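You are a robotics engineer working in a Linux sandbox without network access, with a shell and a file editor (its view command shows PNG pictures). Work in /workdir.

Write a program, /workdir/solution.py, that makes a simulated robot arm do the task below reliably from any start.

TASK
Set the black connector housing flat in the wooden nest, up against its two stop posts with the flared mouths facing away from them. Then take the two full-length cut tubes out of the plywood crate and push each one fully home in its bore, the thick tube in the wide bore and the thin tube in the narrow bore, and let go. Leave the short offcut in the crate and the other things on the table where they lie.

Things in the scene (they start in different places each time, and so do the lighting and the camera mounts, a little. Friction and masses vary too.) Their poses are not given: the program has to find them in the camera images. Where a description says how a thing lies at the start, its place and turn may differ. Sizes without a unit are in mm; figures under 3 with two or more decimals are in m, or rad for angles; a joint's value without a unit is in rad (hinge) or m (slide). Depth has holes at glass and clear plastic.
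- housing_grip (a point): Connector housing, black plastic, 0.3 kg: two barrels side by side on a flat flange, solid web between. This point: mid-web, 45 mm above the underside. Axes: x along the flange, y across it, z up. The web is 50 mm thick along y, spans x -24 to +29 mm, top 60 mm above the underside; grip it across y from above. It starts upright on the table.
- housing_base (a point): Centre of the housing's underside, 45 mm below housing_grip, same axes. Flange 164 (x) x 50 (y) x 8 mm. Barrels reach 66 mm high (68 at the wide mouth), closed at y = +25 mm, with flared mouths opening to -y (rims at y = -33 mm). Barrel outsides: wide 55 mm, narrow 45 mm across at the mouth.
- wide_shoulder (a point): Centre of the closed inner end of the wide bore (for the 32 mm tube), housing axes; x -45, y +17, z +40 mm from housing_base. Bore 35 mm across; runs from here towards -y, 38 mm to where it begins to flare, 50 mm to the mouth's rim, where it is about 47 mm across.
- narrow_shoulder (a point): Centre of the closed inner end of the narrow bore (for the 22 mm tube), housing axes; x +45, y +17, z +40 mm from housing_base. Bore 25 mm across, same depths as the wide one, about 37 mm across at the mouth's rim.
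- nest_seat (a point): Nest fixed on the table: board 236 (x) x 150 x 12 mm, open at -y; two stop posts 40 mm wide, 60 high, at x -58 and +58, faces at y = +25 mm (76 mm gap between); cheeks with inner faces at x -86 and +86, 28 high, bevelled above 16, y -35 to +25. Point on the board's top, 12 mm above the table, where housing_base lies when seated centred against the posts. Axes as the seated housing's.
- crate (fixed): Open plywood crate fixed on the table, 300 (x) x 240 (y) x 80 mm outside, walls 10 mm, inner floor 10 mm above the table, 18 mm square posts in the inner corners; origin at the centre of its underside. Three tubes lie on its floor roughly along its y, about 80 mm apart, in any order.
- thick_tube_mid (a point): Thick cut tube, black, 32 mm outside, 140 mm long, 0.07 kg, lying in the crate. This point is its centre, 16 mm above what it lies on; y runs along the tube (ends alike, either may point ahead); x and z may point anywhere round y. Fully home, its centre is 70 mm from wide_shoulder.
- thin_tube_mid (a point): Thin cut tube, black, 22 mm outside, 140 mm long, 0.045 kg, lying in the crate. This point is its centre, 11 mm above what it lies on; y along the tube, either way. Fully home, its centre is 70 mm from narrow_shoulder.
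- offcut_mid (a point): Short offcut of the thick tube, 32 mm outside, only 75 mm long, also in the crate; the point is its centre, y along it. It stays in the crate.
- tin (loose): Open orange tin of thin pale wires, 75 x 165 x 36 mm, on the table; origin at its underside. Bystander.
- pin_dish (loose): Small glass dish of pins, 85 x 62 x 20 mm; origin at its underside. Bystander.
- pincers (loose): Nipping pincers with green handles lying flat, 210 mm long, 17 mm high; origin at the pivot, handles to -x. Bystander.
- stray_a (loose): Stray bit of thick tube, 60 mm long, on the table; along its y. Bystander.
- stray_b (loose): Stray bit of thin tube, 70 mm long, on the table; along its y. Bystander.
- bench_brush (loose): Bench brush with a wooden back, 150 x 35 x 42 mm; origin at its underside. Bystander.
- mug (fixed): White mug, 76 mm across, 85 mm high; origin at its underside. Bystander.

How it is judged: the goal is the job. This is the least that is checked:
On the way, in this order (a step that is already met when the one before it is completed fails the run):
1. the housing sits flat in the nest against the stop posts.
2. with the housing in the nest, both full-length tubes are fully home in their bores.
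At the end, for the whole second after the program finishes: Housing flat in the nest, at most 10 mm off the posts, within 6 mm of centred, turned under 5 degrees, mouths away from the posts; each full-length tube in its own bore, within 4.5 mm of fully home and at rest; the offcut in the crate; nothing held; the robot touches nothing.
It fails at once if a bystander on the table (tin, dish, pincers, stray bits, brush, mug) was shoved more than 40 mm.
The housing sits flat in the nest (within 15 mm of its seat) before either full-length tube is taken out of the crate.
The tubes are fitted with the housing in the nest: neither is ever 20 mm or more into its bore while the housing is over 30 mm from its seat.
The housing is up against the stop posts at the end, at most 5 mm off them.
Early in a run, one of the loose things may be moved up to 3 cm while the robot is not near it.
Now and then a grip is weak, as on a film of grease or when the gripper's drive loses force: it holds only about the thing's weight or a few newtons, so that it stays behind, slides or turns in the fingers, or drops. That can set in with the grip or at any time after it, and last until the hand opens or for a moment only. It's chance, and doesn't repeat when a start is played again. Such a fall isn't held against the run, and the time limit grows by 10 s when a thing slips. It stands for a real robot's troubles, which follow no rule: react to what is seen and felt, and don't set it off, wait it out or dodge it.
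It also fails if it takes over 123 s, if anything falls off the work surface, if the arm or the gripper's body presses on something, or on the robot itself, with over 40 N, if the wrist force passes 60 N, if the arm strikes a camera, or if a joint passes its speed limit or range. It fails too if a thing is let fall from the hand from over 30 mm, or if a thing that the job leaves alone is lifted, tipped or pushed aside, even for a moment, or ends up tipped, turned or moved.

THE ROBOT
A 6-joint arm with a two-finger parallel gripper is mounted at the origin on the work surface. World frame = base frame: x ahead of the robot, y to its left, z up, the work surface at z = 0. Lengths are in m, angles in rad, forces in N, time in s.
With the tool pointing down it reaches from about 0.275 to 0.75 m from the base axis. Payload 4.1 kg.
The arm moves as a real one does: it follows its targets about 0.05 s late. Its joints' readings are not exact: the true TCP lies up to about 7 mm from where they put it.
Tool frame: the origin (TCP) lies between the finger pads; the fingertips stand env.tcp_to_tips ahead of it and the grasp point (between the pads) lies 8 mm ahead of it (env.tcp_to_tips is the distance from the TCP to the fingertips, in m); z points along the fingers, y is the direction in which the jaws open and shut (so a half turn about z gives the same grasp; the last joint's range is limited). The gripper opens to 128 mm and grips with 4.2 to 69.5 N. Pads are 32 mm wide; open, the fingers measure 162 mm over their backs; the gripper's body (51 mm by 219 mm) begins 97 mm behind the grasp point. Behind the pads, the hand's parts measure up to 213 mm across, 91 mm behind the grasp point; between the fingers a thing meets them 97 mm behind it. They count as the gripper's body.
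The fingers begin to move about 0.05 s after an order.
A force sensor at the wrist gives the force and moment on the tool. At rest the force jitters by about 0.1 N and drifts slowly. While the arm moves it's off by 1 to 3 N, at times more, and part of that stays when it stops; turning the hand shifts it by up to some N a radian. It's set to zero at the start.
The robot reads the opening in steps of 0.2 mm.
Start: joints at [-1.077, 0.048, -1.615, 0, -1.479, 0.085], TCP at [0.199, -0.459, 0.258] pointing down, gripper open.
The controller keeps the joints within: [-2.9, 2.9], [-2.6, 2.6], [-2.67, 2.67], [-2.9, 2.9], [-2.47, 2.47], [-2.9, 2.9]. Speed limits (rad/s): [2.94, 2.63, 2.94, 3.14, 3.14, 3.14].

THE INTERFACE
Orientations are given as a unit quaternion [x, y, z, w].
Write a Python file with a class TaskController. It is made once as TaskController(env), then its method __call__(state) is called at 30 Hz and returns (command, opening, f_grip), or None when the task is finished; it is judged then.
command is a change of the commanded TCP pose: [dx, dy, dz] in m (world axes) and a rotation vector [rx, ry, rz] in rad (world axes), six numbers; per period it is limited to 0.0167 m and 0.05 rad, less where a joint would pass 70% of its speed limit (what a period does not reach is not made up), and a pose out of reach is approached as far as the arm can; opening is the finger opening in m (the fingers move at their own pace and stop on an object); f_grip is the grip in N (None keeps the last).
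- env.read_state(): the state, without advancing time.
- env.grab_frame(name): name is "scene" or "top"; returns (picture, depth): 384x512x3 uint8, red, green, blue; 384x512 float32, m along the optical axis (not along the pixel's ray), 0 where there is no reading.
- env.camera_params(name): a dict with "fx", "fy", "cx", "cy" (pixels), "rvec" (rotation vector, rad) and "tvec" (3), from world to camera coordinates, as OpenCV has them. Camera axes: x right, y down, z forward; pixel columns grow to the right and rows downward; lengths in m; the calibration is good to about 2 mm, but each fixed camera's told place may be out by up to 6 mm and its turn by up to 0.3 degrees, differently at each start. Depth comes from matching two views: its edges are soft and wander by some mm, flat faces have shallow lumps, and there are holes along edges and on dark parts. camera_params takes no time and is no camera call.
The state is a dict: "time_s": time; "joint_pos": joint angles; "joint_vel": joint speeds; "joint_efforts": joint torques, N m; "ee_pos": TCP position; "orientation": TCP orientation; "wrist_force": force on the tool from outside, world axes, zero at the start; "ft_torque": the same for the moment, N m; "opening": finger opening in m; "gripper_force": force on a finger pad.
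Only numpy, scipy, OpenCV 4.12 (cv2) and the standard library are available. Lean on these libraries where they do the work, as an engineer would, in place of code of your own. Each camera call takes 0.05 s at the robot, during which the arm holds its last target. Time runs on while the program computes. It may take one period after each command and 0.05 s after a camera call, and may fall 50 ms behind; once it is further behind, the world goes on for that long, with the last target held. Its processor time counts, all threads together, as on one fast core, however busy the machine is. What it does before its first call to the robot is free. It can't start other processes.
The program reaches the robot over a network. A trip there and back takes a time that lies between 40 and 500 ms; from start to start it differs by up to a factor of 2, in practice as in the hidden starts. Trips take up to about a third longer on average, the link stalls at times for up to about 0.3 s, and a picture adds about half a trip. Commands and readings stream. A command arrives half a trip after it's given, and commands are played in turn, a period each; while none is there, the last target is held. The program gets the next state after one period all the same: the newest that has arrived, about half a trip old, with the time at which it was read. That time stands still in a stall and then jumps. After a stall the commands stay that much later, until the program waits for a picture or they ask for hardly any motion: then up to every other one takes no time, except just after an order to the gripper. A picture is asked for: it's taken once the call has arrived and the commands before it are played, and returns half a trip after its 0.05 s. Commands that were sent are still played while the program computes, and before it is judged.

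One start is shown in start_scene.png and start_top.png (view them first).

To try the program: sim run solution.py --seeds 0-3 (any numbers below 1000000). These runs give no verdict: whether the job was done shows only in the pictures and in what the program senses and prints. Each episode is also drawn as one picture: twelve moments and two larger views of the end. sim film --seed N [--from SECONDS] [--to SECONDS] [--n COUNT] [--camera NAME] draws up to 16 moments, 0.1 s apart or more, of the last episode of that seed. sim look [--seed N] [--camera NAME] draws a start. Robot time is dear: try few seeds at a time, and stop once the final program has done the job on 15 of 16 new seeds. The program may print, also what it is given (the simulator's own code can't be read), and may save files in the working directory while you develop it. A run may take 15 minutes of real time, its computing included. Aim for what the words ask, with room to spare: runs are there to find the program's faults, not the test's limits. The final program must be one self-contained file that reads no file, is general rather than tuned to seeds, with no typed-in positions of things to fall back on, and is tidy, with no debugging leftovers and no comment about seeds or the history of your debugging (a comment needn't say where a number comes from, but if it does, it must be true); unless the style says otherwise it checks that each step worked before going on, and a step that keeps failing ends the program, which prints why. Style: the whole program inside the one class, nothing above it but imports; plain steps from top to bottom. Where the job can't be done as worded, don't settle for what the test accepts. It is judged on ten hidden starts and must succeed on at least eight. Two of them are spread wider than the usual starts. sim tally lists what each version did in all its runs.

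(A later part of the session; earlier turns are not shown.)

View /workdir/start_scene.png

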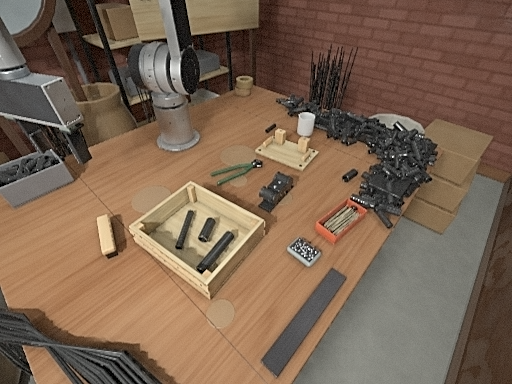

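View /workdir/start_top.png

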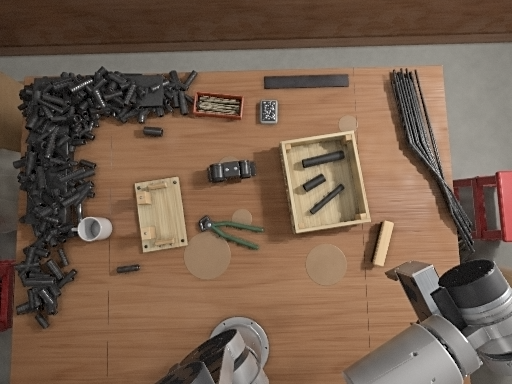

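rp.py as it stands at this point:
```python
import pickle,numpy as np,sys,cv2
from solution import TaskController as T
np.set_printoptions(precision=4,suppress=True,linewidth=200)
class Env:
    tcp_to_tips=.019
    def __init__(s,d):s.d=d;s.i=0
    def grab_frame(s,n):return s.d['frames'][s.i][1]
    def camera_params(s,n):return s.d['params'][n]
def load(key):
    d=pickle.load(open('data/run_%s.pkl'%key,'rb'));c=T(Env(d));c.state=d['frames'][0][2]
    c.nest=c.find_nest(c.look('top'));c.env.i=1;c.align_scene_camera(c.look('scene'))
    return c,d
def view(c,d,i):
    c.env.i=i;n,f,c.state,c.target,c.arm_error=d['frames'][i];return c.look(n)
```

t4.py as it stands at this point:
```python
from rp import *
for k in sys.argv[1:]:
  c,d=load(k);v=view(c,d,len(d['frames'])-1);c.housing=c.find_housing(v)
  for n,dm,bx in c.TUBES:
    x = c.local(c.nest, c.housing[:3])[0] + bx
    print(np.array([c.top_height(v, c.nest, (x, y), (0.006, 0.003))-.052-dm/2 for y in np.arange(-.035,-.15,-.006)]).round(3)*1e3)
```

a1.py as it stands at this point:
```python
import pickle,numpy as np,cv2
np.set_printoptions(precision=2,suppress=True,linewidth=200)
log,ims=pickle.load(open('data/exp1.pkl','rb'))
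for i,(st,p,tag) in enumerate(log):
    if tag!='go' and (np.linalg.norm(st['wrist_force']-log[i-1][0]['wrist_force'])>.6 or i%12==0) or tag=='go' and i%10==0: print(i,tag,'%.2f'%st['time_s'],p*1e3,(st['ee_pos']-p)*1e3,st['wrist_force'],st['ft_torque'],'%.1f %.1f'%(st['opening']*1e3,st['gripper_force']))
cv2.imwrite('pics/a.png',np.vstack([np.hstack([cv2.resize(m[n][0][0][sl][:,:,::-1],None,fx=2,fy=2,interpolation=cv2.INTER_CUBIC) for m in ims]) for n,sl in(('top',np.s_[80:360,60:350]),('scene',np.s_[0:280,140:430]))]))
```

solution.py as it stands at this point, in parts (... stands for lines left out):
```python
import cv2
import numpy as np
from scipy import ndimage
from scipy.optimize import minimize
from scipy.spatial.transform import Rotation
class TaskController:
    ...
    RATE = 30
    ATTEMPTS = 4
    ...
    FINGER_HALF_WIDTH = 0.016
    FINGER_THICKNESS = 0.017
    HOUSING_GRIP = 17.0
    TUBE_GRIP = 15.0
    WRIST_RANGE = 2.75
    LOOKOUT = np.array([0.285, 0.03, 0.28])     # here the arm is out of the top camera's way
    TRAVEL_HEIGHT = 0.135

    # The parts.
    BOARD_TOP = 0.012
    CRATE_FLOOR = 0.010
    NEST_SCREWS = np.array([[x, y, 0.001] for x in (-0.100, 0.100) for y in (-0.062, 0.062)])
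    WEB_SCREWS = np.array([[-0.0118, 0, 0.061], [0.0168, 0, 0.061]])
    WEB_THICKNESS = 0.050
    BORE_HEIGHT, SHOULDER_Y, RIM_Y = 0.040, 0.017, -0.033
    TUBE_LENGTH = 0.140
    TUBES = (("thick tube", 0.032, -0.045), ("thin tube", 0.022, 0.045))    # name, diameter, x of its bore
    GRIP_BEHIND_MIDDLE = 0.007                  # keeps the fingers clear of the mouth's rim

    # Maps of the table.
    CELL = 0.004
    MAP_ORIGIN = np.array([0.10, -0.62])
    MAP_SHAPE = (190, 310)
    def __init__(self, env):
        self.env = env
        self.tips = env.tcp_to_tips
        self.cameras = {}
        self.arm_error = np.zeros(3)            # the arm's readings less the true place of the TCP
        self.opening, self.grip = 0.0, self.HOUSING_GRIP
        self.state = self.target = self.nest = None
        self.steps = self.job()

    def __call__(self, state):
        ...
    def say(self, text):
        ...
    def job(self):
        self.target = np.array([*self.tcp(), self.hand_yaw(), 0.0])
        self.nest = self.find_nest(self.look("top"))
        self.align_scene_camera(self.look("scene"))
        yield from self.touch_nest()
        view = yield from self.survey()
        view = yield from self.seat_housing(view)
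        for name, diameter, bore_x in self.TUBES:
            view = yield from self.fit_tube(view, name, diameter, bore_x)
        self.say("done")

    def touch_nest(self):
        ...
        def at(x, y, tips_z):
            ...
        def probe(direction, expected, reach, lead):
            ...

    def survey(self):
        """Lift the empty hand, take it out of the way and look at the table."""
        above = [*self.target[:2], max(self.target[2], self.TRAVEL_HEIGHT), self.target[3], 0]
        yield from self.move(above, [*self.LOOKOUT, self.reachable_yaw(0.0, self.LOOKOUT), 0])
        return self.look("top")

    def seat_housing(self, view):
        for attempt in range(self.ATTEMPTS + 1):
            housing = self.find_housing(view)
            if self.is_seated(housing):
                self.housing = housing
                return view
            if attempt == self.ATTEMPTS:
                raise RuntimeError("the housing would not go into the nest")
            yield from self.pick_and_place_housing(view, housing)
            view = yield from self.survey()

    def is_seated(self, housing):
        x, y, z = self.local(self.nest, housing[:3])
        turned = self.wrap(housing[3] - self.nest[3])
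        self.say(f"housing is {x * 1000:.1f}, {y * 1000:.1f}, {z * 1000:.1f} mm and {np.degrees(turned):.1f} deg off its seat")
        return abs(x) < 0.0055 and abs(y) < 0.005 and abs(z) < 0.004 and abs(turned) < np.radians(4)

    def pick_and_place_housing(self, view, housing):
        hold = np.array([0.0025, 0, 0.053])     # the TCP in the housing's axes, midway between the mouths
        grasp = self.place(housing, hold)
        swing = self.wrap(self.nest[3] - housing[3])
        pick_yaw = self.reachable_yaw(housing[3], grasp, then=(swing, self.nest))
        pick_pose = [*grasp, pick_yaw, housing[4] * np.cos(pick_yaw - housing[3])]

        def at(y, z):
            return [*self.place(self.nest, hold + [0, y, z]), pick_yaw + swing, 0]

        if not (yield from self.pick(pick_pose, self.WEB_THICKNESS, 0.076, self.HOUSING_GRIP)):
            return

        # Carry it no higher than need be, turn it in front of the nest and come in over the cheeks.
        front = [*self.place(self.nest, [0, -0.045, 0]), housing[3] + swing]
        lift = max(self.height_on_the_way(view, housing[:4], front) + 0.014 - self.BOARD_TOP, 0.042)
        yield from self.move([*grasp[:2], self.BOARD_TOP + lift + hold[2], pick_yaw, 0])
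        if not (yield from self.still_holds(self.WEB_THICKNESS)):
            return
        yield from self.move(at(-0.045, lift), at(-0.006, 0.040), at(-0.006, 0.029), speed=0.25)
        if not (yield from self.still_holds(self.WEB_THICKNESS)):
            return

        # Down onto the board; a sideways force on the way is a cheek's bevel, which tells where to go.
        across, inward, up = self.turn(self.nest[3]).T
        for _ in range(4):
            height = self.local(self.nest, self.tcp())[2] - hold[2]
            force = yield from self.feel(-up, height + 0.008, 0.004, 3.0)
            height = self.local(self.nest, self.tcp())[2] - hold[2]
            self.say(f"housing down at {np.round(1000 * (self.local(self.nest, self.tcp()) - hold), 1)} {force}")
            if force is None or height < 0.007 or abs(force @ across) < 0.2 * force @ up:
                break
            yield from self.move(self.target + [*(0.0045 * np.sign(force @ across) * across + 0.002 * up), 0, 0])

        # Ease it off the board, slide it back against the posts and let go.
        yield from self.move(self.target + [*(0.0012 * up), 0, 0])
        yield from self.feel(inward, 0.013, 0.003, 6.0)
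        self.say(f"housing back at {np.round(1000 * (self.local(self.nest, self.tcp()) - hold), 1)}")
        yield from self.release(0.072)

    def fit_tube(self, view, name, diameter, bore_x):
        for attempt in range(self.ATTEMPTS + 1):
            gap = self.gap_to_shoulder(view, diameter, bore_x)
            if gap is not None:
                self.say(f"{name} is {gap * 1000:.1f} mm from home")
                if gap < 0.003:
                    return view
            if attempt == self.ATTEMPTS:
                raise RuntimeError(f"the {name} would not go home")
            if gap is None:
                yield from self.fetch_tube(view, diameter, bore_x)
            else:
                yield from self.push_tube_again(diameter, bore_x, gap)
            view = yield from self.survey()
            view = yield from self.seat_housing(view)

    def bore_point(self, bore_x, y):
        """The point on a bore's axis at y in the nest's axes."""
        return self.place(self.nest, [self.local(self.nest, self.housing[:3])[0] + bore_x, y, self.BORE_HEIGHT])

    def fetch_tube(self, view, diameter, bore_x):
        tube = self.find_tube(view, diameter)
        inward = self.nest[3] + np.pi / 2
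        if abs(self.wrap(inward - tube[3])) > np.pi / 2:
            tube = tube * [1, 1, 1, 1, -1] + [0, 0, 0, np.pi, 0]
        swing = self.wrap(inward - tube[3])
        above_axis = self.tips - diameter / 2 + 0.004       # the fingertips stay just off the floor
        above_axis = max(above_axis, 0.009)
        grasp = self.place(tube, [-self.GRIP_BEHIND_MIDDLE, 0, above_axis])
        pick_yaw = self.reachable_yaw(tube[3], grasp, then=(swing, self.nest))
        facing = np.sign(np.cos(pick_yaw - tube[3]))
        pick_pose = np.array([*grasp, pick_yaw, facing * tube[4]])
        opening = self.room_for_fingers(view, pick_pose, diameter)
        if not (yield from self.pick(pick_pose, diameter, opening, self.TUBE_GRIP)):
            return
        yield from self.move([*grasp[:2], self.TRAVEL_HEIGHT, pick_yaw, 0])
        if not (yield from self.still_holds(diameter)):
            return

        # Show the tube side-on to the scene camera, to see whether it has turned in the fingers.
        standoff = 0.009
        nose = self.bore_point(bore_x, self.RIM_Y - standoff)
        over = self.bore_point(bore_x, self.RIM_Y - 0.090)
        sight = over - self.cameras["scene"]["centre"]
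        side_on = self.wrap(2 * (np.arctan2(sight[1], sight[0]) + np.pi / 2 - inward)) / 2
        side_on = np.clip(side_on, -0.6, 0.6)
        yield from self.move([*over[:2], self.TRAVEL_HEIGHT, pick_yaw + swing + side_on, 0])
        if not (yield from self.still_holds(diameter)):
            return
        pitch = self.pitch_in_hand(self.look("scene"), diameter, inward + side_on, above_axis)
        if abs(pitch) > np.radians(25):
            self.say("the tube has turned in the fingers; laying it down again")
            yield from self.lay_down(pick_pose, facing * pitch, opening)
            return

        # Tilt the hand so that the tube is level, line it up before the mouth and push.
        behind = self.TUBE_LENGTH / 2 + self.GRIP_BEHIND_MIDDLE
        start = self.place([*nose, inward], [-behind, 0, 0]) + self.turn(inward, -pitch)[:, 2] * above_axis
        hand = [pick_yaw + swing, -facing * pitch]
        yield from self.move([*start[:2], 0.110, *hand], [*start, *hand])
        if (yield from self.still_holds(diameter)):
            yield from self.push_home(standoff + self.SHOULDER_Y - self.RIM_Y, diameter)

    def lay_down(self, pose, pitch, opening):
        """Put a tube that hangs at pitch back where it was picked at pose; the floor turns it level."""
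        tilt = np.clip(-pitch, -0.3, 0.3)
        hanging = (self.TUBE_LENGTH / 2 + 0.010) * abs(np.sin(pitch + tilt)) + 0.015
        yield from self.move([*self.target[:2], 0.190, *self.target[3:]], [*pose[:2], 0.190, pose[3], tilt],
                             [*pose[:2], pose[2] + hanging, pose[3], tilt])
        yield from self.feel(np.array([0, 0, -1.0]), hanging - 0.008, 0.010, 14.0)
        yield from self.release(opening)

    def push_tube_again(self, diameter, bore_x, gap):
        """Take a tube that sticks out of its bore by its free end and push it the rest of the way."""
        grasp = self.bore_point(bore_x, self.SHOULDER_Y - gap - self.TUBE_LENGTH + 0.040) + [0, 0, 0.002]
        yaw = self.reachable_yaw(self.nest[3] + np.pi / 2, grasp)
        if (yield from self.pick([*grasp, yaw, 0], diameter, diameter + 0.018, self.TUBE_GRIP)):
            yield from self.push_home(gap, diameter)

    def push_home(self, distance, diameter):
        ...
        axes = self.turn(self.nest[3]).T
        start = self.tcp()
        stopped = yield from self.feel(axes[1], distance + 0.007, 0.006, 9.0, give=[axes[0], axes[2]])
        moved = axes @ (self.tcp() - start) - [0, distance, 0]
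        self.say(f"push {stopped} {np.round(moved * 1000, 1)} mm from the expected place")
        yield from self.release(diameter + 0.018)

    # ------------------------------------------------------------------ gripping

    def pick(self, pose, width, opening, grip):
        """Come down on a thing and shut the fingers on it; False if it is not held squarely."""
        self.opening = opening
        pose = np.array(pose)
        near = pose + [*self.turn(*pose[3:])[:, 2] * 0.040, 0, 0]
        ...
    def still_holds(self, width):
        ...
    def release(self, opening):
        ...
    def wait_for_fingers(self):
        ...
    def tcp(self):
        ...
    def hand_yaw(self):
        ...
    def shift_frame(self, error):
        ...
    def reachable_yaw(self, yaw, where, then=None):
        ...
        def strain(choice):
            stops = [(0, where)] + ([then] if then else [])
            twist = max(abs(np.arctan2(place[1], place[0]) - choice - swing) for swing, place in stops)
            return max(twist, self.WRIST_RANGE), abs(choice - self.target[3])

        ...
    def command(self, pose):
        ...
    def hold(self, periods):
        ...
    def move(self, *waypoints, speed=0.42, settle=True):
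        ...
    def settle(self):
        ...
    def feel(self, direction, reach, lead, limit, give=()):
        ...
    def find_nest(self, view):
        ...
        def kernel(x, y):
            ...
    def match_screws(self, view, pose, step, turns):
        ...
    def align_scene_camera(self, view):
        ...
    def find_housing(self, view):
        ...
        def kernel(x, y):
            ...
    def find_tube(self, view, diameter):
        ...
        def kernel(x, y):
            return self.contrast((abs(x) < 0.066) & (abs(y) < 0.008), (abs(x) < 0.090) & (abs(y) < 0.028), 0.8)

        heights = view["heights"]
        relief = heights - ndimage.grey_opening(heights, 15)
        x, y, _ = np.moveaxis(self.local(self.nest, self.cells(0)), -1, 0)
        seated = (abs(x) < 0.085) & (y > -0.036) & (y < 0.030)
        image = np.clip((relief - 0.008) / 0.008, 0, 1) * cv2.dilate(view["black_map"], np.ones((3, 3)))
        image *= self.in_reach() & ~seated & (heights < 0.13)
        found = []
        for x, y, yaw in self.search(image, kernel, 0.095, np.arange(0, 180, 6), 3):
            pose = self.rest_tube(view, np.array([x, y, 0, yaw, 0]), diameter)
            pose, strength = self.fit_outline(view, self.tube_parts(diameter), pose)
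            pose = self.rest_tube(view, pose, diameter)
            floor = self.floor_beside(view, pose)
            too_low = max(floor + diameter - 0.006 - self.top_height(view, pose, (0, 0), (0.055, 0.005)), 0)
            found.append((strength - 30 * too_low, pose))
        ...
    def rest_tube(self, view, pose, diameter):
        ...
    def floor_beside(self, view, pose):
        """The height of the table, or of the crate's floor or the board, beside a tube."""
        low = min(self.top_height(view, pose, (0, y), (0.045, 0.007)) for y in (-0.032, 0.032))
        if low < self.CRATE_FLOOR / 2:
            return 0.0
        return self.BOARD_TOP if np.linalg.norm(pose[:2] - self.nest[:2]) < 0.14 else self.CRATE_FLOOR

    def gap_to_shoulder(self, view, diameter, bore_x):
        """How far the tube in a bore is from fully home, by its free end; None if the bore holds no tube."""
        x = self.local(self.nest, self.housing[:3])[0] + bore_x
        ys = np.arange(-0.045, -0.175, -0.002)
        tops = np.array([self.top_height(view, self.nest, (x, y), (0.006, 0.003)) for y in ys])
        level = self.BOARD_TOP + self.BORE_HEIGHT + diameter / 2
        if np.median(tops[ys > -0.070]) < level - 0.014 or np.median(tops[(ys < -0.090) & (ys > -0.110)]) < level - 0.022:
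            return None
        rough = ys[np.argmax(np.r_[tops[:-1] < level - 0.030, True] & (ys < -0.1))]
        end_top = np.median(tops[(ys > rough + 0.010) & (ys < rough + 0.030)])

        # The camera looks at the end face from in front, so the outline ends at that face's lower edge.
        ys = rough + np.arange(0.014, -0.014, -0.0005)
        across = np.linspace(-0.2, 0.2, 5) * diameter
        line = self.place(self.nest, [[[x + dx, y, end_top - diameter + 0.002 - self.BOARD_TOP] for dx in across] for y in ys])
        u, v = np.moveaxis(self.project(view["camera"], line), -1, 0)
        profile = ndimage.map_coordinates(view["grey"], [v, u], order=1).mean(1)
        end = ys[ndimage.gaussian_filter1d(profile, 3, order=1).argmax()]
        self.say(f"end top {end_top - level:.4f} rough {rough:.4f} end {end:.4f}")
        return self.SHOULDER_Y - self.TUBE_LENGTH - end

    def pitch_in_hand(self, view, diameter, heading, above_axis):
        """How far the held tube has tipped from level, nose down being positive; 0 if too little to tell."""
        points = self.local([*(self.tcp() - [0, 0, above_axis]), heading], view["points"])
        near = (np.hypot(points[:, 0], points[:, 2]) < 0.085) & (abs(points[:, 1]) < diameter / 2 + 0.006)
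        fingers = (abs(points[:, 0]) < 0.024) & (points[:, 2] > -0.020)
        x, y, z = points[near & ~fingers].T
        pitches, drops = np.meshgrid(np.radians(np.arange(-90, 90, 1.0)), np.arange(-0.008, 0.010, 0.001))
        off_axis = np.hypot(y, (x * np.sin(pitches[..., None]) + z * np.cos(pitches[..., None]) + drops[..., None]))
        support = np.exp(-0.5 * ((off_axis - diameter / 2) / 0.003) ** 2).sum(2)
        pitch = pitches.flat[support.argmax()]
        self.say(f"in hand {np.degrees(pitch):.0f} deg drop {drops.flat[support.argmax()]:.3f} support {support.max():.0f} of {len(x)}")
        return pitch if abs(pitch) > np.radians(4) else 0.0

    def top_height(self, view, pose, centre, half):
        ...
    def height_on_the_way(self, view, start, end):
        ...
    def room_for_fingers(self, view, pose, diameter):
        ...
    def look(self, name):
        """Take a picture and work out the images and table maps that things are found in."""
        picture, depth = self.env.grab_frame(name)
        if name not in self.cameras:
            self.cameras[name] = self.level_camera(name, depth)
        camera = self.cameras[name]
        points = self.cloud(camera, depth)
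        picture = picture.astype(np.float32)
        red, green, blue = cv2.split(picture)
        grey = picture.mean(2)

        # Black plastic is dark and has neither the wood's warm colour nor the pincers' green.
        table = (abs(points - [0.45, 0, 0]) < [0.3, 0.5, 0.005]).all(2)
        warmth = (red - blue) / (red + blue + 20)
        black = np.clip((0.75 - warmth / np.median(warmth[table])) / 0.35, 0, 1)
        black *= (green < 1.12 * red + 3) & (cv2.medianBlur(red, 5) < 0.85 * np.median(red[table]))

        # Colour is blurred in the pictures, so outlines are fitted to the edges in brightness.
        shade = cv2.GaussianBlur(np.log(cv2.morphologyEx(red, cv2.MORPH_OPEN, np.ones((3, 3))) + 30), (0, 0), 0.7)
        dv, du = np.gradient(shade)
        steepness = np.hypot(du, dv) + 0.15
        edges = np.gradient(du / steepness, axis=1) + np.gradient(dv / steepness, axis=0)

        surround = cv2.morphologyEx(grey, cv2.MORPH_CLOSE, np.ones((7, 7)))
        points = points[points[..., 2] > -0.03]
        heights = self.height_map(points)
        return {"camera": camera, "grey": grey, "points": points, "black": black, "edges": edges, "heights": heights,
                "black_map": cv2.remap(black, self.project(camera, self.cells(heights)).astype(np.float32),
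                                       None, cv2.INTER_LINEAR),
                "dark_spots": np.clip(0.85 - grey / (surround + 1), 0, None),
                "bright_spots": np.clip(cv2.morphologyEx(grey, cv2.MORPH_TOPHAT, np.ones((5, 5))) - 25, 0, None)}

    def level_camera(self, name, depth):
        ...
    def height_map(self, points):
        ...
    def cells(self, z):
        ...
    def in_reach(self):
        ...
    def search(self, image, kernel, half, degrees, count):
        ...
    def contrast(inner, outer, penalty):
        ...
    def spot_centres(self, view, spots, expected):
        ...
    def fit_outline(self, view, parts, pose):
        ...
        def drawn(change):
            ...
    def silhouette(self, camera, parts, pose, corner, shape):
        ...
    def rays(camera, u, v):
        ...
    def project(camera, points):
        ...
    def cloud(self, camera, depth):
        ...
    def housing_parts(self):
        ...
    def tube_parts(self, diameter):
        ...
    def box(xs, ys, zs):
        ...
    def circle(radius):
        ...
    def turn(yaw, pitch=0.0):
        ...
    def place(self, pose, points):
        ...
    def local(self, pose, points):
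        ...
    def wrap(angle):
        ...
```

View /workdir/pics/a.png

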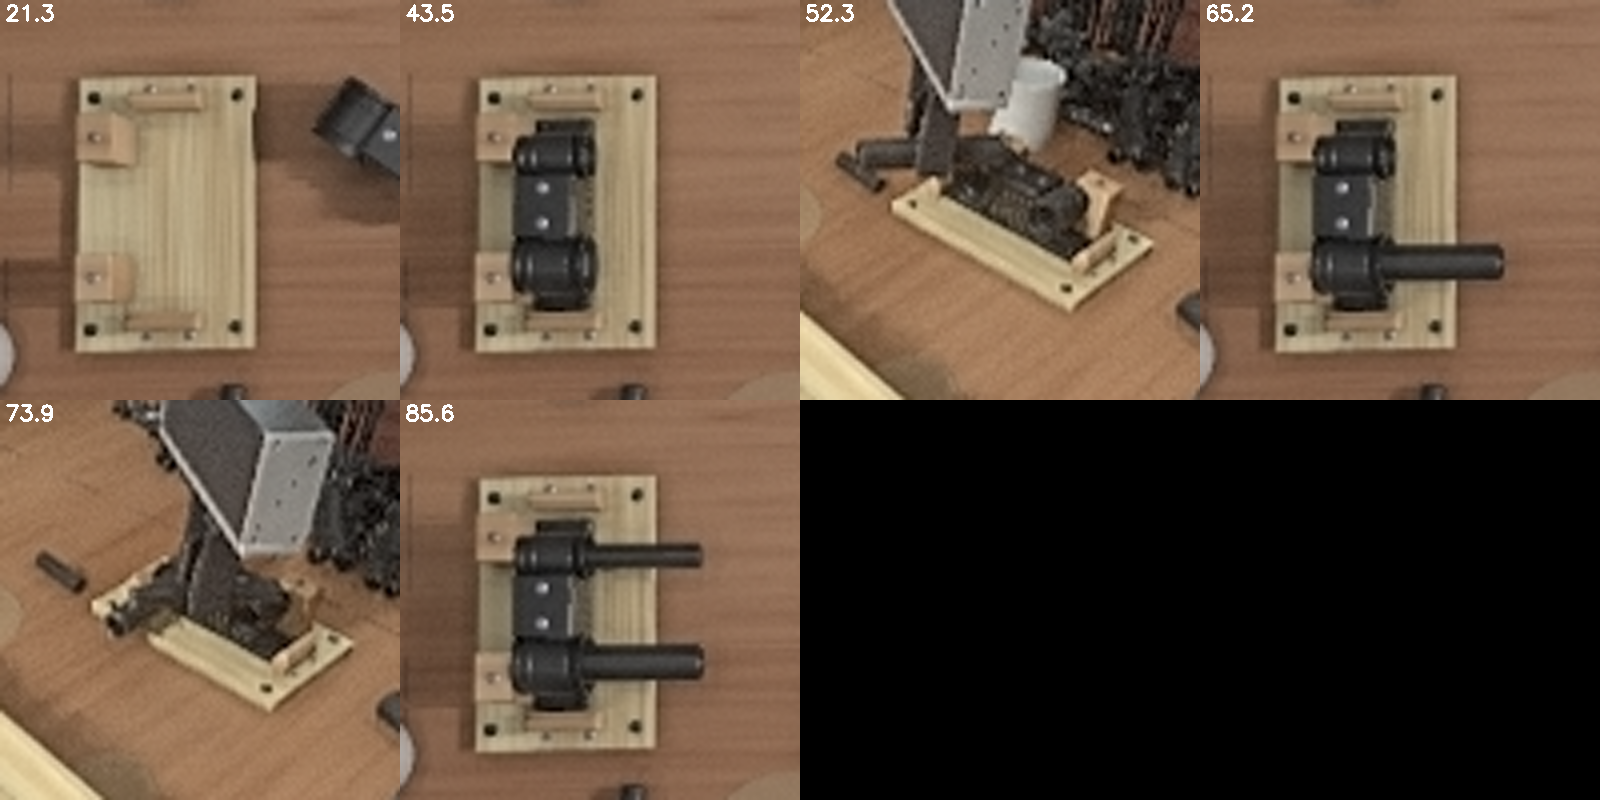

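```bash
cd /workdir; cat > t4.py <<'E'
from rp import *
from scipy import ndimage
np.set_printoptions(precision=0,suppress=True,linewidth=220)
for k in sys.argv[1:]:
  c,d=load(k);v=view(c,d,len(d['frames'])-1);c.say=lambda t:0;c.housing=c.find_housing(v);print(k,c.nest[1]*1e3,c.local(c.nest, c.housing[:3])*1e4)
  q=c.local(c.nest,v['points'])
  for n,dm,bx in c.TUBES:
    x = c.local(c.nest, c.housing[:3])[0] + bx
    print(np.array([np.percentile(q[(abs(q[:,0]-x)<.012)&(abs(q[:,1]-y)<.004),2],80)-.04-dm/2 for y in np.arange(-.035,-.15,-.006)])*1e3)
    ys=np.arange(-.111,-.137,-.001);across = np.linspace(-0.15, 0.15, 5) * dm
    line = c.place(c.nest, [[[x + dx, y, .04-.008-dm/2] for dx in across] for y in ys])
    u, w = np.moveaxis(c.project(v["camera"], line), -1, 0)
    p = ndimage.map_coordinates(v["grey"], [w, u], order=1).mean(1);print('     ',p, ys[ndimage.gaussian_filter1d(p, 1.5, order=1).argmax()].round(3))
E
python3 t4.py 98096 76009 87275 94206 54951
```

```text
98096 283.40927373577955 [-37. -14.  -0.]
[  1.  -5.  -5.  -6.  -7.  -6.  -7. -10. -10. -12. -10. -11. -10.  -9. -11. -16. -55. -51. -50. -56.]
      [56. 55. 55. 54. 53. 51. 49. 48. 47. 45. 43. 40. 37. 39. 43. 48. 50. 49. 49. 48. 48. 47. 46. 39. 29. 20. 18.] -0.125
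[  2.  -5.  -9.  -7.  -9. -11. -12. -12. -16. -15. -13. -13. -13. -13. -35. -57. -59. -59. -61. -60.]
      [77. 76. 76. 75. 75. 75. 75. 74. 74. 73. 74. 75. 77. 79. 83. 88. 92. 93. 94. 94. 95. 96. 96. 97. 96. 96. 95.] -0.125
76009 290.45449250171646 [-22. -15.  -0.]
[  5.   1.  -2.  -6.  -9. -10. -11. -11.  -8.  -9. -10. -10. -11. -11. -16. -39. -64. -67. -69. -71.]
      [65. 65. 65. 65. 65. 71. 77. 83. 80. 72. 65. 61. 71. 81. 91. 93. 94. 95. 96. 96. 96. 96. 95. 95. 94. 95. 96.] -0.124
[ -4. -12. -12. -10. -11. -14. -14. -12. -11. -11.  -9. -10. -13. -15. -20. -35. -64. -61. -62. -62.]
      [ 59.  59.  59.  59.  59.  59.  62.  65.  67.  70.  72.  74.  78.  87.  96. 106. 107. 106. 106. 106. 107. 108. 108. 108. 108. 108. 108.] -0.124
87275 229.8266626764179 [  4. -15.  -0.]
[ -0.  -4.  -5.  -7.  -6.  -7.  -7.  -9.  -9. -10. -12. -15. -16. -15. -15. -22. -49. -68. -67. -67.]
      [ 67.  67.  67.  67.  67.  68.  68.  68.  72.  79.  85.  92.  97. 103. 109. 110. 108. 107. 106. 106. 106. 106. 105. 105. 104. 104. 105.] -0.121
[  2.  -8. -17. -15. -14. -13. -14. -15. -15. -14. -14. -14. -12. -11. -22. -55. -58. -59. -60. -61.]
      [ 61.  61.  61.  61.  60.  60.  60.  61.  61.  64.  68.  72.  77.  84.  92. 100. 103. 102. 102. 102. 102. 103. 103. 103. 102. 102. 102.] -0.124
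94206 315.17629387043166 [  1. -22.  -0.]
[  3.  -4.  -5.  -3.  -6.  -6.  -8.  -7.  -8.  -8. -10. -11. -12. -14. -20. -35. -70. -69. -67. -68.]
      [74. 75. 75. 77. 81. 86. 91. 88. 78. 67. 64. 69. 77. 83. 87. 88. 89. 90. 91. 91. 92. 93. 94. 94. 94. 94. 93.] -0.123
[ -7.  -9.  -8. -10. -11. -11. -13. -14. -15. -16. -14. -14. -10. -12. -16. -35. -63. -64. -65. -66.]
      [ 70.  67.  66.  66.  66.  66.  67.  68.  68.  67.  67.  67.  73.  80.  87.  93.  96.  98.  99.  99.  98.  98.  99.  99. 100. 101. 102.] -0.124
54951 187.77676326294957 [-30. -16.  -0.]
[  4.  -1.  -2.  -4.  -6.  -6.  -7.  -7.  -7.  -5.  -6.  -6.  -6.  -9. -19. -57. -65. -65. -66. -63.]
      [ 60.  60.  60.  60.  60.  61.  61.  64.  75.  86.  97. 103. 107. 111. 114. 115. 116. 116. 115. 114. 114. 113. 113. 113. 113. 113. 113.] -0.12
[ -2.  -4.  -5.  -6.  -7.  -7.  -8. -11. -10. -11. -10.  -9. -13. -13. -18. -36. -55. -58. -60. -59.]
      [ 58.  58.  57.  57.  56.  56.  58.  59.  63.  74.  85.  96. 101. 106. 111. 114. 113. 113. 112. 112. 111. 110. 111. 111. 112. 112. 112.] -0.121
```

```bash
cd /workdir; cat > ed.py <<'E'
s=open('solution.py').read()
def rep(a,b):
    global s
    assert s.count(a)==1,a
    s=s.replace(a,b)
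def between(a,b,new):
    global s
    i=s.index(a);j=s.index(b,i);s=s[:i]+new+s[j:]
def save(): open('solution.py','w').write(s)
E
python3 - <<'E'
from ed import *
between("    def gap_to_shoulder","    def pitch_in_hand",'''    def tube_in_bore(self, view, diameter, bore_x):
        """How far the tube in a bore is from home and the angle it sags by; None if the bore holds no tube."""
        x = self.local(self.nest, self.housing[:3])[0] + bore_x
        points = self.local(self.nest, view["points"])
        points = points[abs(points[:, 0] - x) < 0.012]
        ys = np.arange(-0.045, -0.195, -0.002)
        tops = np.array([np.percentile(np.r_[points[abs(points[:, 1] - y) < 0.004, 2], -0.012], 85) for y in ys])
        lower = self.BORE_HEIGHT + diameter / 2 - 0.004 - tops      # the depth rounds a tube's top off
        falls = np.r_[np.zeros(3), tops[:-6] - tops[6:], np.zeros(3)] * (ys < -0.110)
        if np.median(lower[ys > -0.070]) > 0.017 or falls.max() < 0.010:
            return None
        first = np.argmax(falls > min(0.016, 0.8 * falls.max()))
        rough = ys[first + falls[first:first + 6].argmax()]
        near_end = (ys > rough + 0.010) & (ys < rough + 0.034)
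        sag = np.arctan2(np.median(lower[near_end]), self.FLARE_Y - ys[near_end].mean())

        # The camera sees the end face, so the tube's outline ends at that face's lower edge.
        ys = rough + np.arange(0.012, -0.012, -0.0005)
        z = self.BORE_HEIGHT - np.tan(sag) * (self.FLARE_Y - rough) - diameter / 2
        line = self.place(self.nest, [[[x + dx, y, z] for dx in (-0.003, 0, 0.003)] for y in ys])
        u, v = np.moveaxis(self.project(view["camera"], line), -1, 0)
        profile = ndimage.map_coordinates(view["wood"], [v, u], order=1).mean(1)
        end = ys[ndimage.gaussian_filter1d(profile, 4, order=1).argmax()] - np.sin(sag) * diameter / 2
        self.say(f"lower {np.median(lower[:13]):.4f} sag {sag:.3f} rough {rough:.4f} end {end:.4f}")
        return self.SHOULDER_Y - self.TUBE_LENGTH * np.cos(sag) - end, sag

''')
rep("BORE_HEIGHT, SHOULDER_Y, RIM_Y = 0.040, 0.017, -0.033","BORE_HEIGHT, SHOULDER_Y, FLARE_Y, RIM_Y = 0.040, 0.017, -0.021, -0.033")
rep('"grey": grey, "points"','"wood": 2 * red - blue, "points"')
between("    def fit_tube","    def bore_point",'''    def fit_tube(self, view, name, diameter, bore_x):
        felt_home = False
        for attempt in range(self.ATTEMPTS + 1):
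            in_bore = self.tube_in_bore(view, diameter, bore_x)
            if in_bore:
                gap, sag = in_bore
                self.say(f"the {name} looks {gap * 1000:.1f} mm from home")
                if gap < (0.0055 if felt_home else 0.002):
                    return view
            if attempt == self.ATTEMPTS:
                raise RuntimeError(f"the {name} would not go home")
            if in_bore:
                felt_home = yield from self.push_tube_again(diameter, bore_x, gap, sag)
            else:
                felt_home = yield from self.fetch_tube(view, diameter, bore_x)
            view = yield from self.survey()
            view = yield from self.seat_housing(view)

''')
between("    def push_tube_again","    # ------------------------------------------------------------------ gripping",'''    def push_tube_again(self, diameter, bore_x, gap, sag):
        """Take a tube that sticks out of its bore, raise it level and push it the rest of the way."""
        inward = self.nest[3] + np.pi / 2
        pivot = self.bore_point(bore_x, self.FLARE_Y)
        hold = [self.SHOULDER_Y - gap - self.TUBE_LENGTH + 0.050 - self.FLARE_Y, 0, 0.009]
        grasp = self.place([*pivot, inward, -sag], hold)
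        yaw = self.reachable_yaw(inward, grasp)
        if not (yield from self.pick([*grasp, yaw, -sag * np.cos(yaw - inward)], diameter, diameter + 0.018, self.TUBE_GRIP)):
            return False
        yield from self.move([*self.place([*pivot, inward], hold), yaw, 0], speed=0.03)
        return (yield from self.push_home(gap, diameter))

    def push_home(self, distance, diameter):
        """Push the held tube along its bore, giving way sideways, and let go; True if it stopped where home is."""
        across, inward, up = self.turn(self.nest[3]).T
        start = self.tcp()
        force = yield from self.feel(inward, distance + 0.0095, 0.007, 9.0, give=[across, up])
        beyond = (self.tcp() - start) @ inward - distance
        self.say(f"push {force} {beyond * 1000:.1f} mm from the expected place")
        yield from self.release(diameter + 0.018)
        return force is not None and beyond > -0.005

''')
rep('''        if (yield from self.still_holds(diameter)):
            yield from self.push_home(standoff + self.SHOULDER_Y - self.RIM_Y, diameter)
''','''        if not (yield from self.still_holds(diameter)):
            return False
        return (yield from self.push_home(standoff + self.SHOULDER_Y - self.RIM_Y, diameter))
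''')
rep("return max(twist, self.WRIST_RANGE), abs(choice - self.target[3])","return max(twist, self.WRIST_RANGE), abs(choice - self.target[3]) + (abs(choice + then[0]) if then else 0)")
rep('''            too_low = max(floor + diameter - 0.006 - self.top_height(view, pose, (0, 0), (0.055, 0.005)), 0)
            found.append((strength - 30 * too_low, pose))''','''            excess = self.top_height(view, pose, (0, 0), (0.055, 0.005)) - (floor + diameter - 0.002)
            found.append((strength - 30 * max(-excess - 0.004, 0) - 20 * np.clip(excess - 0.003, 0, 0.005), pose))''')
save()
E
cat > t4.py <<'E'
from rp import *
for k in sys.argv[1:]:
  c,d=load(k);v=view(c,d,len(d['frames'])-1);c.housing=c.find_housing(v)
  for n,dm,bx in c.TUBES: print(np.array(c.tube_in_bore(v,dm,bx)))
E
python3 t4.py 98096 76009 87275 94206 54951 | grep -v raised
cat > t5.py <<'E'
from rp import *
# which loose things moved between successive top pictures
for k in sys.argv[1:]:
  c,d=load(k);T=[(f[2]['time_s'],cv2.GaussianBlur(f[1][0].astype('f4'),(0,0),1.5)) for f in d['frames'] if f[0]=='top']
  cv2.imwrite('pics/d_%s.png'%k,np.hstack([np.clip(abs(b[1]-a[1])*4,0,255)[60:300,60:440] for a,b in zip(T[:2],T[1:3])]+[np.clip(abs(T[-1][1]-T[1][1])*4,0,255)[60:300,60:440]]))
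cv2.imwrite('pics/a.png',np.vstack([cv2.imread('pics/d_%s.png'%k) for k in sys.argv[1:]]))
E
python3 t5.py 98096 76009 87275 94206 54951
```

View /workdir/pics/a.png

```text
 74.0 s: lower 0.0009 sag 0.075 rough -0.1230 end -0.1262
[0.0036 0.0754]
 74.0 s: lower 0.0042 sag 0.113 rough -0.1190 end -0.1252
[0.0031 0.1132]
 85.6 s: lower 0.0038 sag 0.073 rough -0.1230 end -0.1257
[0.003  0.0732]
 85.6 s: lower 0.0085 sag 0.077 rough -0.1230 end -0.1248
[0.0023 0.0773]
 84.8 s: lower 0.0026 sag 0.124 rough -0.1290 end -0.1225
[0.0005 0.1237]
 84.8 s: lower 0.0090 sag 0.114 rough -0.1190 end -0.1243
[0.0022 0.1145]
 81.3 s: lower 0.0014 sag 0.065 rough -0.1230 end -0.1250
[0.0023 0.0654]
 81.3 s: lower 0.0047 sag 0.107 rough -0.1230 end -0.1247
[0.0025 0.1072]
 89.3 s: lower 0.0010 sag 0.018 rough -0.1210 end -0.1208
[-0.0022  0.0179]
 89.3 s: lower 0.0009 sag 0.076 rough -0.1250 end -0.1218
[-0.0008  0.0763]
[ WARN:0@0.626] global loadsave.cpp:1063 imwrite_ Unsupported depth image for selected encoder is fallbacked to CV_8U.
```

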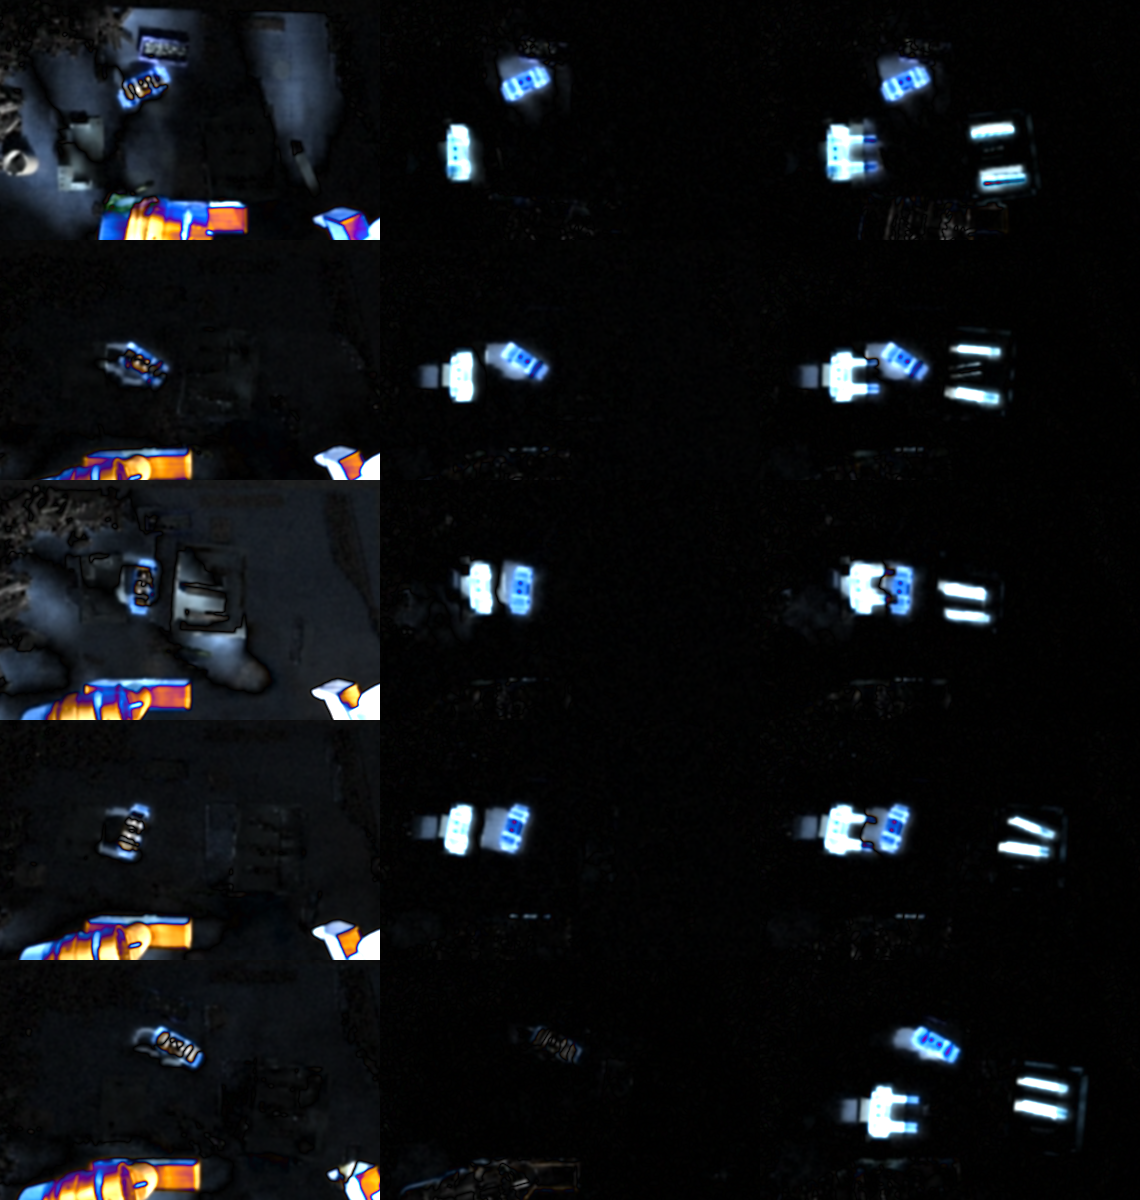

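```bash
cd /workdir; python3 - <<'E'
from ed import *
rep('''        for name, diameter, bore_x in self.TUBES:
            view = yield from self.fit_tube(view, name, diameter, bore_x)
''','''        thick, thin = self.TUBES
        for tube in (thick, thin, thick):       # the thick one again, in case fitting the thin one disturbed it
            view = yield from self.fit_tube(view, *tube)
''')
rep("        felt_home = False\n","")
rep("0.0055 if felt_home else","0.0055 if self.felt_home.get(name) else")
rep("felt_home = yield from self.push","self.felt_home[name] = yield from self.push")
rep("felt_home = yield from self.fetch","self.felt_home[name] = yield from self.fetch")
rep("        self.state = self.target = self.nest = None\n","        self.felt_home = {}                     # by tube: whether its last push ended on the shoulder\n        self.state = self.target = self.nest = self.housing = None\n")
between("    def seat_housing","    def fit_tube",'''    def seat_housing(self, view):
        """Put the housing on its seat unless the view shows it there; returns the view that does."""
        for attempt in range(self.ATTEMPTS + 1):
            self.housing = self.find_housing(view)
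            x, y, z = self.local(self.nest, self.housing[:3])
            turned = np.degrees(self.wrap(self.housing[3] - self.nest[3]))
            self.say(f"the housing is {x * 1000:.1f}, {y * 1000:.1f}, {z * 1000:.1f} mm and {turned:.1f} deg off its seat")
            between_cheeks = abs(x) < 0.008 and abs(y) < 0.025 and abs(z) < 0.004 and abs(turned) < 10
            if between_cheeks and abs(x) < 0.0055 and abs(y) < 0.005 and abs(turned) < 3.5:
                return view
            if attempt == self.ATTEMPTS:
                raise RuntimeError("the housing would not go into the nest")
            yield from self.move_housing(view, between_cheeks)
            view = yield from self.survey()

    def move_housing(self, view, between_cheeks):
        housing = self.housing
        hold = np.array([0.0025, 0, 0.053])     # the TCP in the housing's axes, midway between the mouths
        grasp = self.place(housing, hold)
        swing = self.wrap(self.nest[3] - housing[3])
        pick_yaw = self.reachable_yaw(housing[3], grasp, then=(swing, self.nest))
        pick_pose = [*grasp, pick_yaw, housing[4] * np.cos(pick_yaw - housing[3])]
        across, inward, up = self.turn(self.nest[3]).T

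        def at(y, z):
            return [*self.place(self.nest, hold + [0, y, z]), pick_yaw + swing, 0]

        def height():
            return self.local(self.nest, self.tcp())[2] - hold[2]

        if not (yield from self.pick(pick_pose, self.WEB_THICKNESS, 0.076, self.HOUSING_GRIP)):
            return

        if between_cheeks:
            yield from self.move(at(-0.006, 0.0015), speed=0.05)
        else:
            # Carry it no higher than need be, turn it in front of the nest and come in over the cheeks.
            front = [*self.place(self.nest, [0, -0.045, 0]), housing[3] + swing]
            lift = max(self.height_on_the_way(view, housing[:4], front) + 0.014 - self.BOARD_TOP, 0.042)
            yield from self.move([*grasp[:2], self.BOARD_TOP + lift + hold[2], pick_yaw, 0])
            if not (yield from self.still_holds(self.WEB_THICKNESS)):
                return
            yield from self.move(at(-0.045, lift), at(-0.006, 0.040), at(-0.006, 0.029), speed=0.25)
            if not (yield from self.still_holds(self.WEB_THICKNESS)):
                return

            # Down onto the board; a sideways force on the way is a cheek's bevel, which tells where to go.
            for _ in range(4):
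                force = yield from self.feel(-up, height() + 0.008, 0.004, 3.0)
                self.say(f"housing down at {np.round(1000 * (self.local(self.nest, self.tcp()) - hold), 1)} {force}")
                if force is None or height() < 0.007 or abs(force @ across) < 0.2 * force @ up:
                    break
                yield from self.move(self.target + [*(0.0045 * np.sign(force @ across) * across + 0.002 * up), 0, 0])
            yield from self.move(self.target + [*(0.0012 * up), 0, 0])

        # Slide it back against the posts and let go.
        yield from self.feel(inward, 0.013, 0.003, 6.0)
        self.say(f"housing back at {np.round(1000 * (self.local(self.nest, self.tcp()) - hold), 1)}")
        yield from self.release(0.072)

''')
import ed
a=ed.s.index("    def fetch_tube");b=ed.s.index("    def lay_down")
ed.s=ed.s[:a]+ed.s[a:b].replace("            return\n","            return False\n")+ed.s[b:]
save()
E
cat > inj.py <<'E'
    def inject(s,c):
        key='%05d'%(abs(s.env.params['top']['tvec'][0])*1e6%100000)
        D=s.__dict__; done=D.setdefault('done',set()); names=D.get('names',[])
        def once(n,cond):
            if cond and n not in done: done.add(n); s.say('INJECT '+n); return True
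        if s.nest is None: return c
        x,y,z=s.local(s.nest,s.target[:3]); across,inward,up=s.turn(s.nest[3]).T
        H='move_housing' in names and 'pick' not in names; T='fetch_tube' in names and 'pick' not in names
        thick=s.state['opening']>.027; drop=False
        def shift(v): s.arm_error=s.arm_error+v; s.target=s.target-[*v,0,0]
        for sc in PLAN.get(key,()):
            if sc=='hx':
                if once('hx',H and 'still_holds' not in names and z>.09 and 'settle' in names): s.sh=across*.008; shift(s.sh)
                if once('hx_',('hx' in done) and 'survey' in names): shift(-s.sh)
            if sc=='tmid': drop|=bool(once(sc,T and thick and z>.12 and y>-.3))
            if sc=='tover': drop|=bool(once(sc,T and not thick and z>.12 and y>-.128))
            if sc=='hmid': drop|=bool(once(sc,H and z>.09 and y>-.10))
            if sc=='hcheek': drop|=bool(once(sc,H and 'feel' in names))
            if sc=='tflare': drop|=bool(once(sc,'push_home' in names and not thick and y>-.098))
            if sc=='thalf': drop|=bool(once(sc,'push_home' in names and thick and y>-.072))
            if sc=='toff':
                if once('toff',T and not thick and z>.12 and 'settle' in names): s.sh=across*.005+up*.004; shift(s.sh)
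                if once('toff_',('toff' in done) and 'survey' in names): shift(-s.sh)
        if drop: s.until=len(s.log)+12; s.wide=s.state['opening']+.02
        if len(s.log)<D.get('until',0): c=(c[0],s.wide,c[2])
        return c
    def pick(s,pose,width,opening,grip):
        key='%05d'%(abs(s.env.params['top']['tvec'][0])*1e6%100000)
        for sc,w,a in(('p15',.032,.26),('p35',.022,-.55)):
            if sc in PLAN.get(key,()) and width==w and sc not in s.done:
                s.done.add(sc); s.say('INJECT '+sc); pose=np.array(pose)+[0,0,.004*abs(a)/.26,0,a]
        return (yield from Base.pick(s,pose,width,opening,grip))
E
cat solution.py devtail.py inj.py > dev.py; echo "PLAN={'86589':['hx','tmid','toff'],'00924':['hmid','tflare'],'78280':['thalf','tover'],'94206':['p15','p35']}" >> dev.py;  sim run dev.py --seeds 0,3,6,7 | grep -v raised
```

```text
seed 0: ran (56.98 s, 1.01 s of it while the program computed)
  peaks (forces smoothed over 0.04 s; joint_speed as a share of its limit): {'wrist_N': 19.92, 'joint_speed': 0.56}
  printed:
     17.4 s: touched the nest; the arm reads [-3.4  4.2  2.3] mm off the camera
     20.3 s: the housing is 147.7, -237.9, -12.0 mm and -109.5 deg off its seat
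     25.9 s: gripped 49.9 mm with 17.0 N
     26.8 s: INJECT hx
     33.2 s: housing down at [-1.5 -6.5 16.9] [-2.68855738 -1.67861721  3.05079302]
     36.8 s: housing down at [-4.2 -5.9  0.9] [ 1.44130854 -0.0344566   3.36105322]
     38.8 s: housing back at [-4.5 -0.6  3.7]
     39.5 s: INJECT hx_
     42.2 s: the housing is 1.9, -2.6, -0.0 mm and -0.3 deg off its seat
     42.2 s: tube at [ 0.43  -0.291  0.026  1.469  0.   ], [np.float64(0.22), np.float64(0.56), np.float64(0.21)]
     47.9 s: gripped 31.6 mm with 15.0 N
     50.5 s: INJECT tmid
     51.5 s: INJECT toff
     51.8 s: it slipped out of the fingers
     52.6 s: INJECT toff_
     54.8 s: the housing is 1.9, -2.6, -0.0 mm and -0.5 deg off its seat
     54.8 s: tube at [ 0.349 -0.278  0.026  1.328  0.   ], [np.float64(0.2), np.float64(0.14), np.float64(0.2)]
     54.8 s: giving up: the 32 mm tube was not found
    KEY 86589
seed 3: ran (132.29 s, 2.03 s of it while the program computed)
  peaks (forces smoothed over 0.04 s; joint_speed as a share of its limit): {'wrist_N': 23.61, 'joint_speed': 0.7}
  printed:
     17.8 s: touched the nest; the arm reads [1.9 1.8 2.9] mm off the camera
     20.9 s: the housing is 30.7, -186.0, -12.0 mm and -9.7 deg off its seat
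     25.4 s: gripped 49.9 mm with 17.0 N
     29.0 s: it slipped out of the fingers
     32.8 s: the housing is 36.5, -188.3, -12.0 mm and -10.0 deg off its seat
     37.2 s: gripped 49.9 mm with 17.0 N
     44.7 s: housing down at [ 0.1 -6.1  0.9] [-2.26219555 -2.41362375 14.23450434]
     47.0 s: housing back at [-0.1 -0.4  2. ]
     50.6 s: the housing is 0.1, -2.2, -0.0 mm and -0.0 deg off its seat
     50.6 s: tube at [ 0.496 -0.327  0.026  1.438  0.   ], [np.float64(0.19), np.float64(0.59), np.float64(0.1)]
     50.6 s: INJECT p15
     56.0 s: gripped 31.6 mm with 15.0 N
     60.2 s: in hand -11 deg drop 0.009 support 64 of 126
     67.0 s: push [ 0.46609133 -9.52361085  4.8335073 ] -0.1 mm from the expected place
     70.7 s: the housing is 0.2, -2.2, -0.0 mm and 0.4 deg off its seat
     70.7 s: lower 0.0019 sag 0.057 rough -0.1190 end -0.1259
     70.7 s: the thick tube looks 3.1 mm from home
     70.7 s: tube at [ 0.572 -0.349  0.021  1.198  0.   ], [np.float64(0.57), np.float64(0.01), np.float64(0.56)]
     70.7 s: INJECT p35
     76.1 s: gripped 20.5 mm with 15.0 N
     80.3 s: it slipped out of the fingers
     83.5 s: the housing is 0.2, -2.2, -0.0 mm and 0.3 deg off its seat
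     83.5 s: tube at [ 0.521 -0.284  0.021  0.653  0.   ], [np.float64(0.56), np.float64(-0.0), np.float64(0.56)]
     88.8 s: gripped 21.7 mm with 15.0 N
     92.5 s: in hand 1 deg drop 0.009 support 47 of 88
     96.6 s: push [ 0.38272067 -9.92895146  3.60816589] -40.5 mm from the expected place
    100.4 s: the housing is 0.2, -2.2, -0.0 mm and 0.0 deg off its seat
    100.4 s: lower 0.0156 sag 0.307 rough -0.1670 end -0.1658
    100.4 s: the thin tube looks 49.4 mm from home
    105.5 s: gripped 21.7 mm with 15.0 N
    109.2 s: push [ -2.36970557 -20.98062822   4.04302732] -36.8 mm from the expected place
    113.1 s: the housing is 0.1, -2.1, -0.0 mm and 0.1 deg off its seat
    113.1 s: tube at [ 0.587  0.221  0.024  1.426 -0.218], [np.float64(0.38), np.float64(0.06), np.float64(0.39)]
    118.6 s: gripped 21.7 mm with 15.0 N
    121.5 s: in hand 3 deg drop 0.001 support 51 of 97
    126.4 s: push [ -1.4291849  -12.12846732   0.32124335] -26.7 mm from the expected place
    130.2 s: the housing is 0.0, -2.2, -0.0 mm and 0.1 deg off its seat
    130.2 s: lower 0.0162 sag 0.286 rough -0.1590 end -0.1651
    130.2 s: the thin tube looks 47.8 mm from home
    130.2 s: giving up: the thin tube would not go home
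    KEY 94206
seed 6: stopped at 96.49 s: the force at the wrist passed 60 N (96.49 s, 1.25 s of it while the program computed)
  peaks (forces smoothed over 0.04 s; joint_speed as a share of its limit): {'wrist_N': 73.64, 'joint_speed': 0.55}
  printed:
     17.6 s: touched the nest; the arm reads [5.9 2.7 3.2] mm off the camera
     21.0 s: the housing is -123.6, -254.0, -12.0 mm and -135.7 deg off its seat
     26.8 s: gripped 49.9 mm with 16.9 N
     30.0 s: INJECT hmid
     32.5 s: it slipped out of the fingers
     36.5 s: the housing is -20.8, -95.3, 5.9 mm and -32.8 deg off its seat
     41.0 s: gripped 51.3 mm with 16.4 N
     46.5 s: housing down at [ 1.1 -5.8 13.3] [ 3.46257394 -2.49622478  3.84216024]
     48.9 s: housing down at [ 4.4 -6.3  4.8] [-1.26433225  0.68635834  3.25527151]
     50.8 s: housing back at [ 4.6 -0.3  8. ]
     54.6 s: the housing is 3.3, -1.9, -0.0 mm and 0.7 deg off its seat
     54.6 s: tube at [ 0.473 -0.294  0.026  1.508  0.   ], [np.float64(-0.05), np.float64(0.45), np.float64(0.06)]
     59.9 s: gripped 31.6 mm with 15.0 N
     63.9 s: in hand 1 deg drop 0.006 support 65 of 125
     70.7 s: push [ 2.34868542 -9.04346981  1.50298243] 5.1 mm from the expected place
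     74.6 s: the housing is 3.2, -2.0, -0.0 mm and 0.8 deg off its seat
     74.6 s: lower -0.0002 sag 0.050 rough -0.1230 end -0.1268
     74.6 s: the thick tube looks 4.0 mm from home
     74.6 s: tube at [ 0.538 -0.272  0.021  1.395  0.   ], [np.float64(0.38), np.float64(0.38), np.float64(0.4)]
     79.6 s: gripped 21.7 mm with 15.0 N
     83.5 s: in hand 1 deg drop 0.006 support 49 of 101
     86.8 s: INJECT tflare
     88.4 s: push [-1.60399412 -9.82394091  7.76759492] -21.2 mm from the expected place
     92.4 s: the housing is 3.2, -2.1, -0.0 mm and 0.4 deg off its seat
     92.4 s: lower 0.0103 sag 0.262 rough -0.1770 end -0.1719
     92.4 s: the thin tube looks 53.6 mm from home
seed 7: ran (107.02 s, 1.62 s of it while the program computed)
  peaks (forces smoothed over 0.04 s; joint_speed as a share of its limit): {'wrist_N': 22.84, 'joint_speed': 0.55}
  printed:
     17.1 s: touched the nest; the arm reads [10.1  4.4  2.8] mm off the camera
     20.1 s: the housing is 26.5, -190.4, -12.0 mm and -136.3 deg off its seat
     25.9 s: gripped 49.9 mm with 17.0 N
     34.7 s: housing down at [ 0.2 -6.   0.6] [-1.46192958 -0.13020682  3.37572144]
     36.6 s: housing back at [ 0.  -0.3  2. ]
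     40.0 s: the housing is -0.1, -1.5, -0.0 mm and -0.0 deg off its seat
     40.0 s: tube at [ 0.591 -0.312  0.026  1.552  0.   ], [np.float64(0.12), np.float64(0.57), np.float64(0.17)]
     45.2 s: gripped 31.6 mm with 15.0 N
     48.8 s: in hand -1 deg drop 0.003 support 92 of 162
     53.3 s: INJECT thalf
     54.7 s: push [  0.36581238 -10.02761137   4.59039908] 3.1 mm from the expected place
     58.4 s: the housing is -0.1, -1.4, -0.0 mm and 0.4 deg off its seat
     58.4 s: lower 0.0043 sag 0.097 rough -0.1290 end -0.1310
     58.4 s: the thick tube looks 8.7 mm from home
     63.3 s: gripped 31.6 mm with 15.0 N
     65.6 s: push [ 0.11270681 -9.01322729  4.05643947] 4.7 mm from the expected place
     69.2 s: the housing is -0.1, -1.4, -0.0 mm and 0.7 deg off its seat
     69.2 s: lower 0.0033 sag 0.085 rough -0.1230 end -0.1204
     69.2 s: the thick tube looks -2.1 mm from home
     69.2 s: tube at [ 0.514 -0.305  0.021  1.451  0.   ], [np.float64(0.59), np.float64(0.61), np.float64(0.6)]
     74.3 s: gripped 21.7 mm with 15.0 N
     77.3 s: INJECT tover
     77.8 s: in hand 49 deg drop 0.009 support 5 of 10
     77.8 s: the tube has turned in the fingers; laying it down again
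     88.0 s: the housing is -0.1, -1.5, -0.0 mm and 0.7 deg off its seat
     88.0 s: tube at [0.673 0.109 0.011 0.953 0.   ], [np.float64(0.45), np.float64(0.45), np.float64(0.45)]
     92.6 s: gripped 21.7 mm with 15.0 N
     95.0 s: in hand -2 deg drop 0.008 support 54 of 91
    101.3 s: push [  1.11472381 -10.02505053   1.28054361] 2.7 mm from the expected place
    105.0 s: the housing is -0.1, -1.5, -0.0 mm and 0.1 deg off its seat
    105.0 s: lower 0.0051 sag 0.124 rough -0.1230 end -0.1214
    105.0 s: the thin tube looks -0.6 mm from home
    105.0 s: lower 0.0039 sag 0.081 rough -0.1190 end -0.1203
    105.0 s: the thick tube looks -2.3 mm from home
    105.0 s: done
    KEY 78280
seed 0 drawn, picture: /workdir/pics/film_22_0.png
seed 3 drawn, picture: /workdir/pics/film_22_3.png
seed 6 drawn, picture: /workdir/pics/film_22_6.png
seed 7 drawn, picture: /workdir/pics/film_22_7.png
4 run
```

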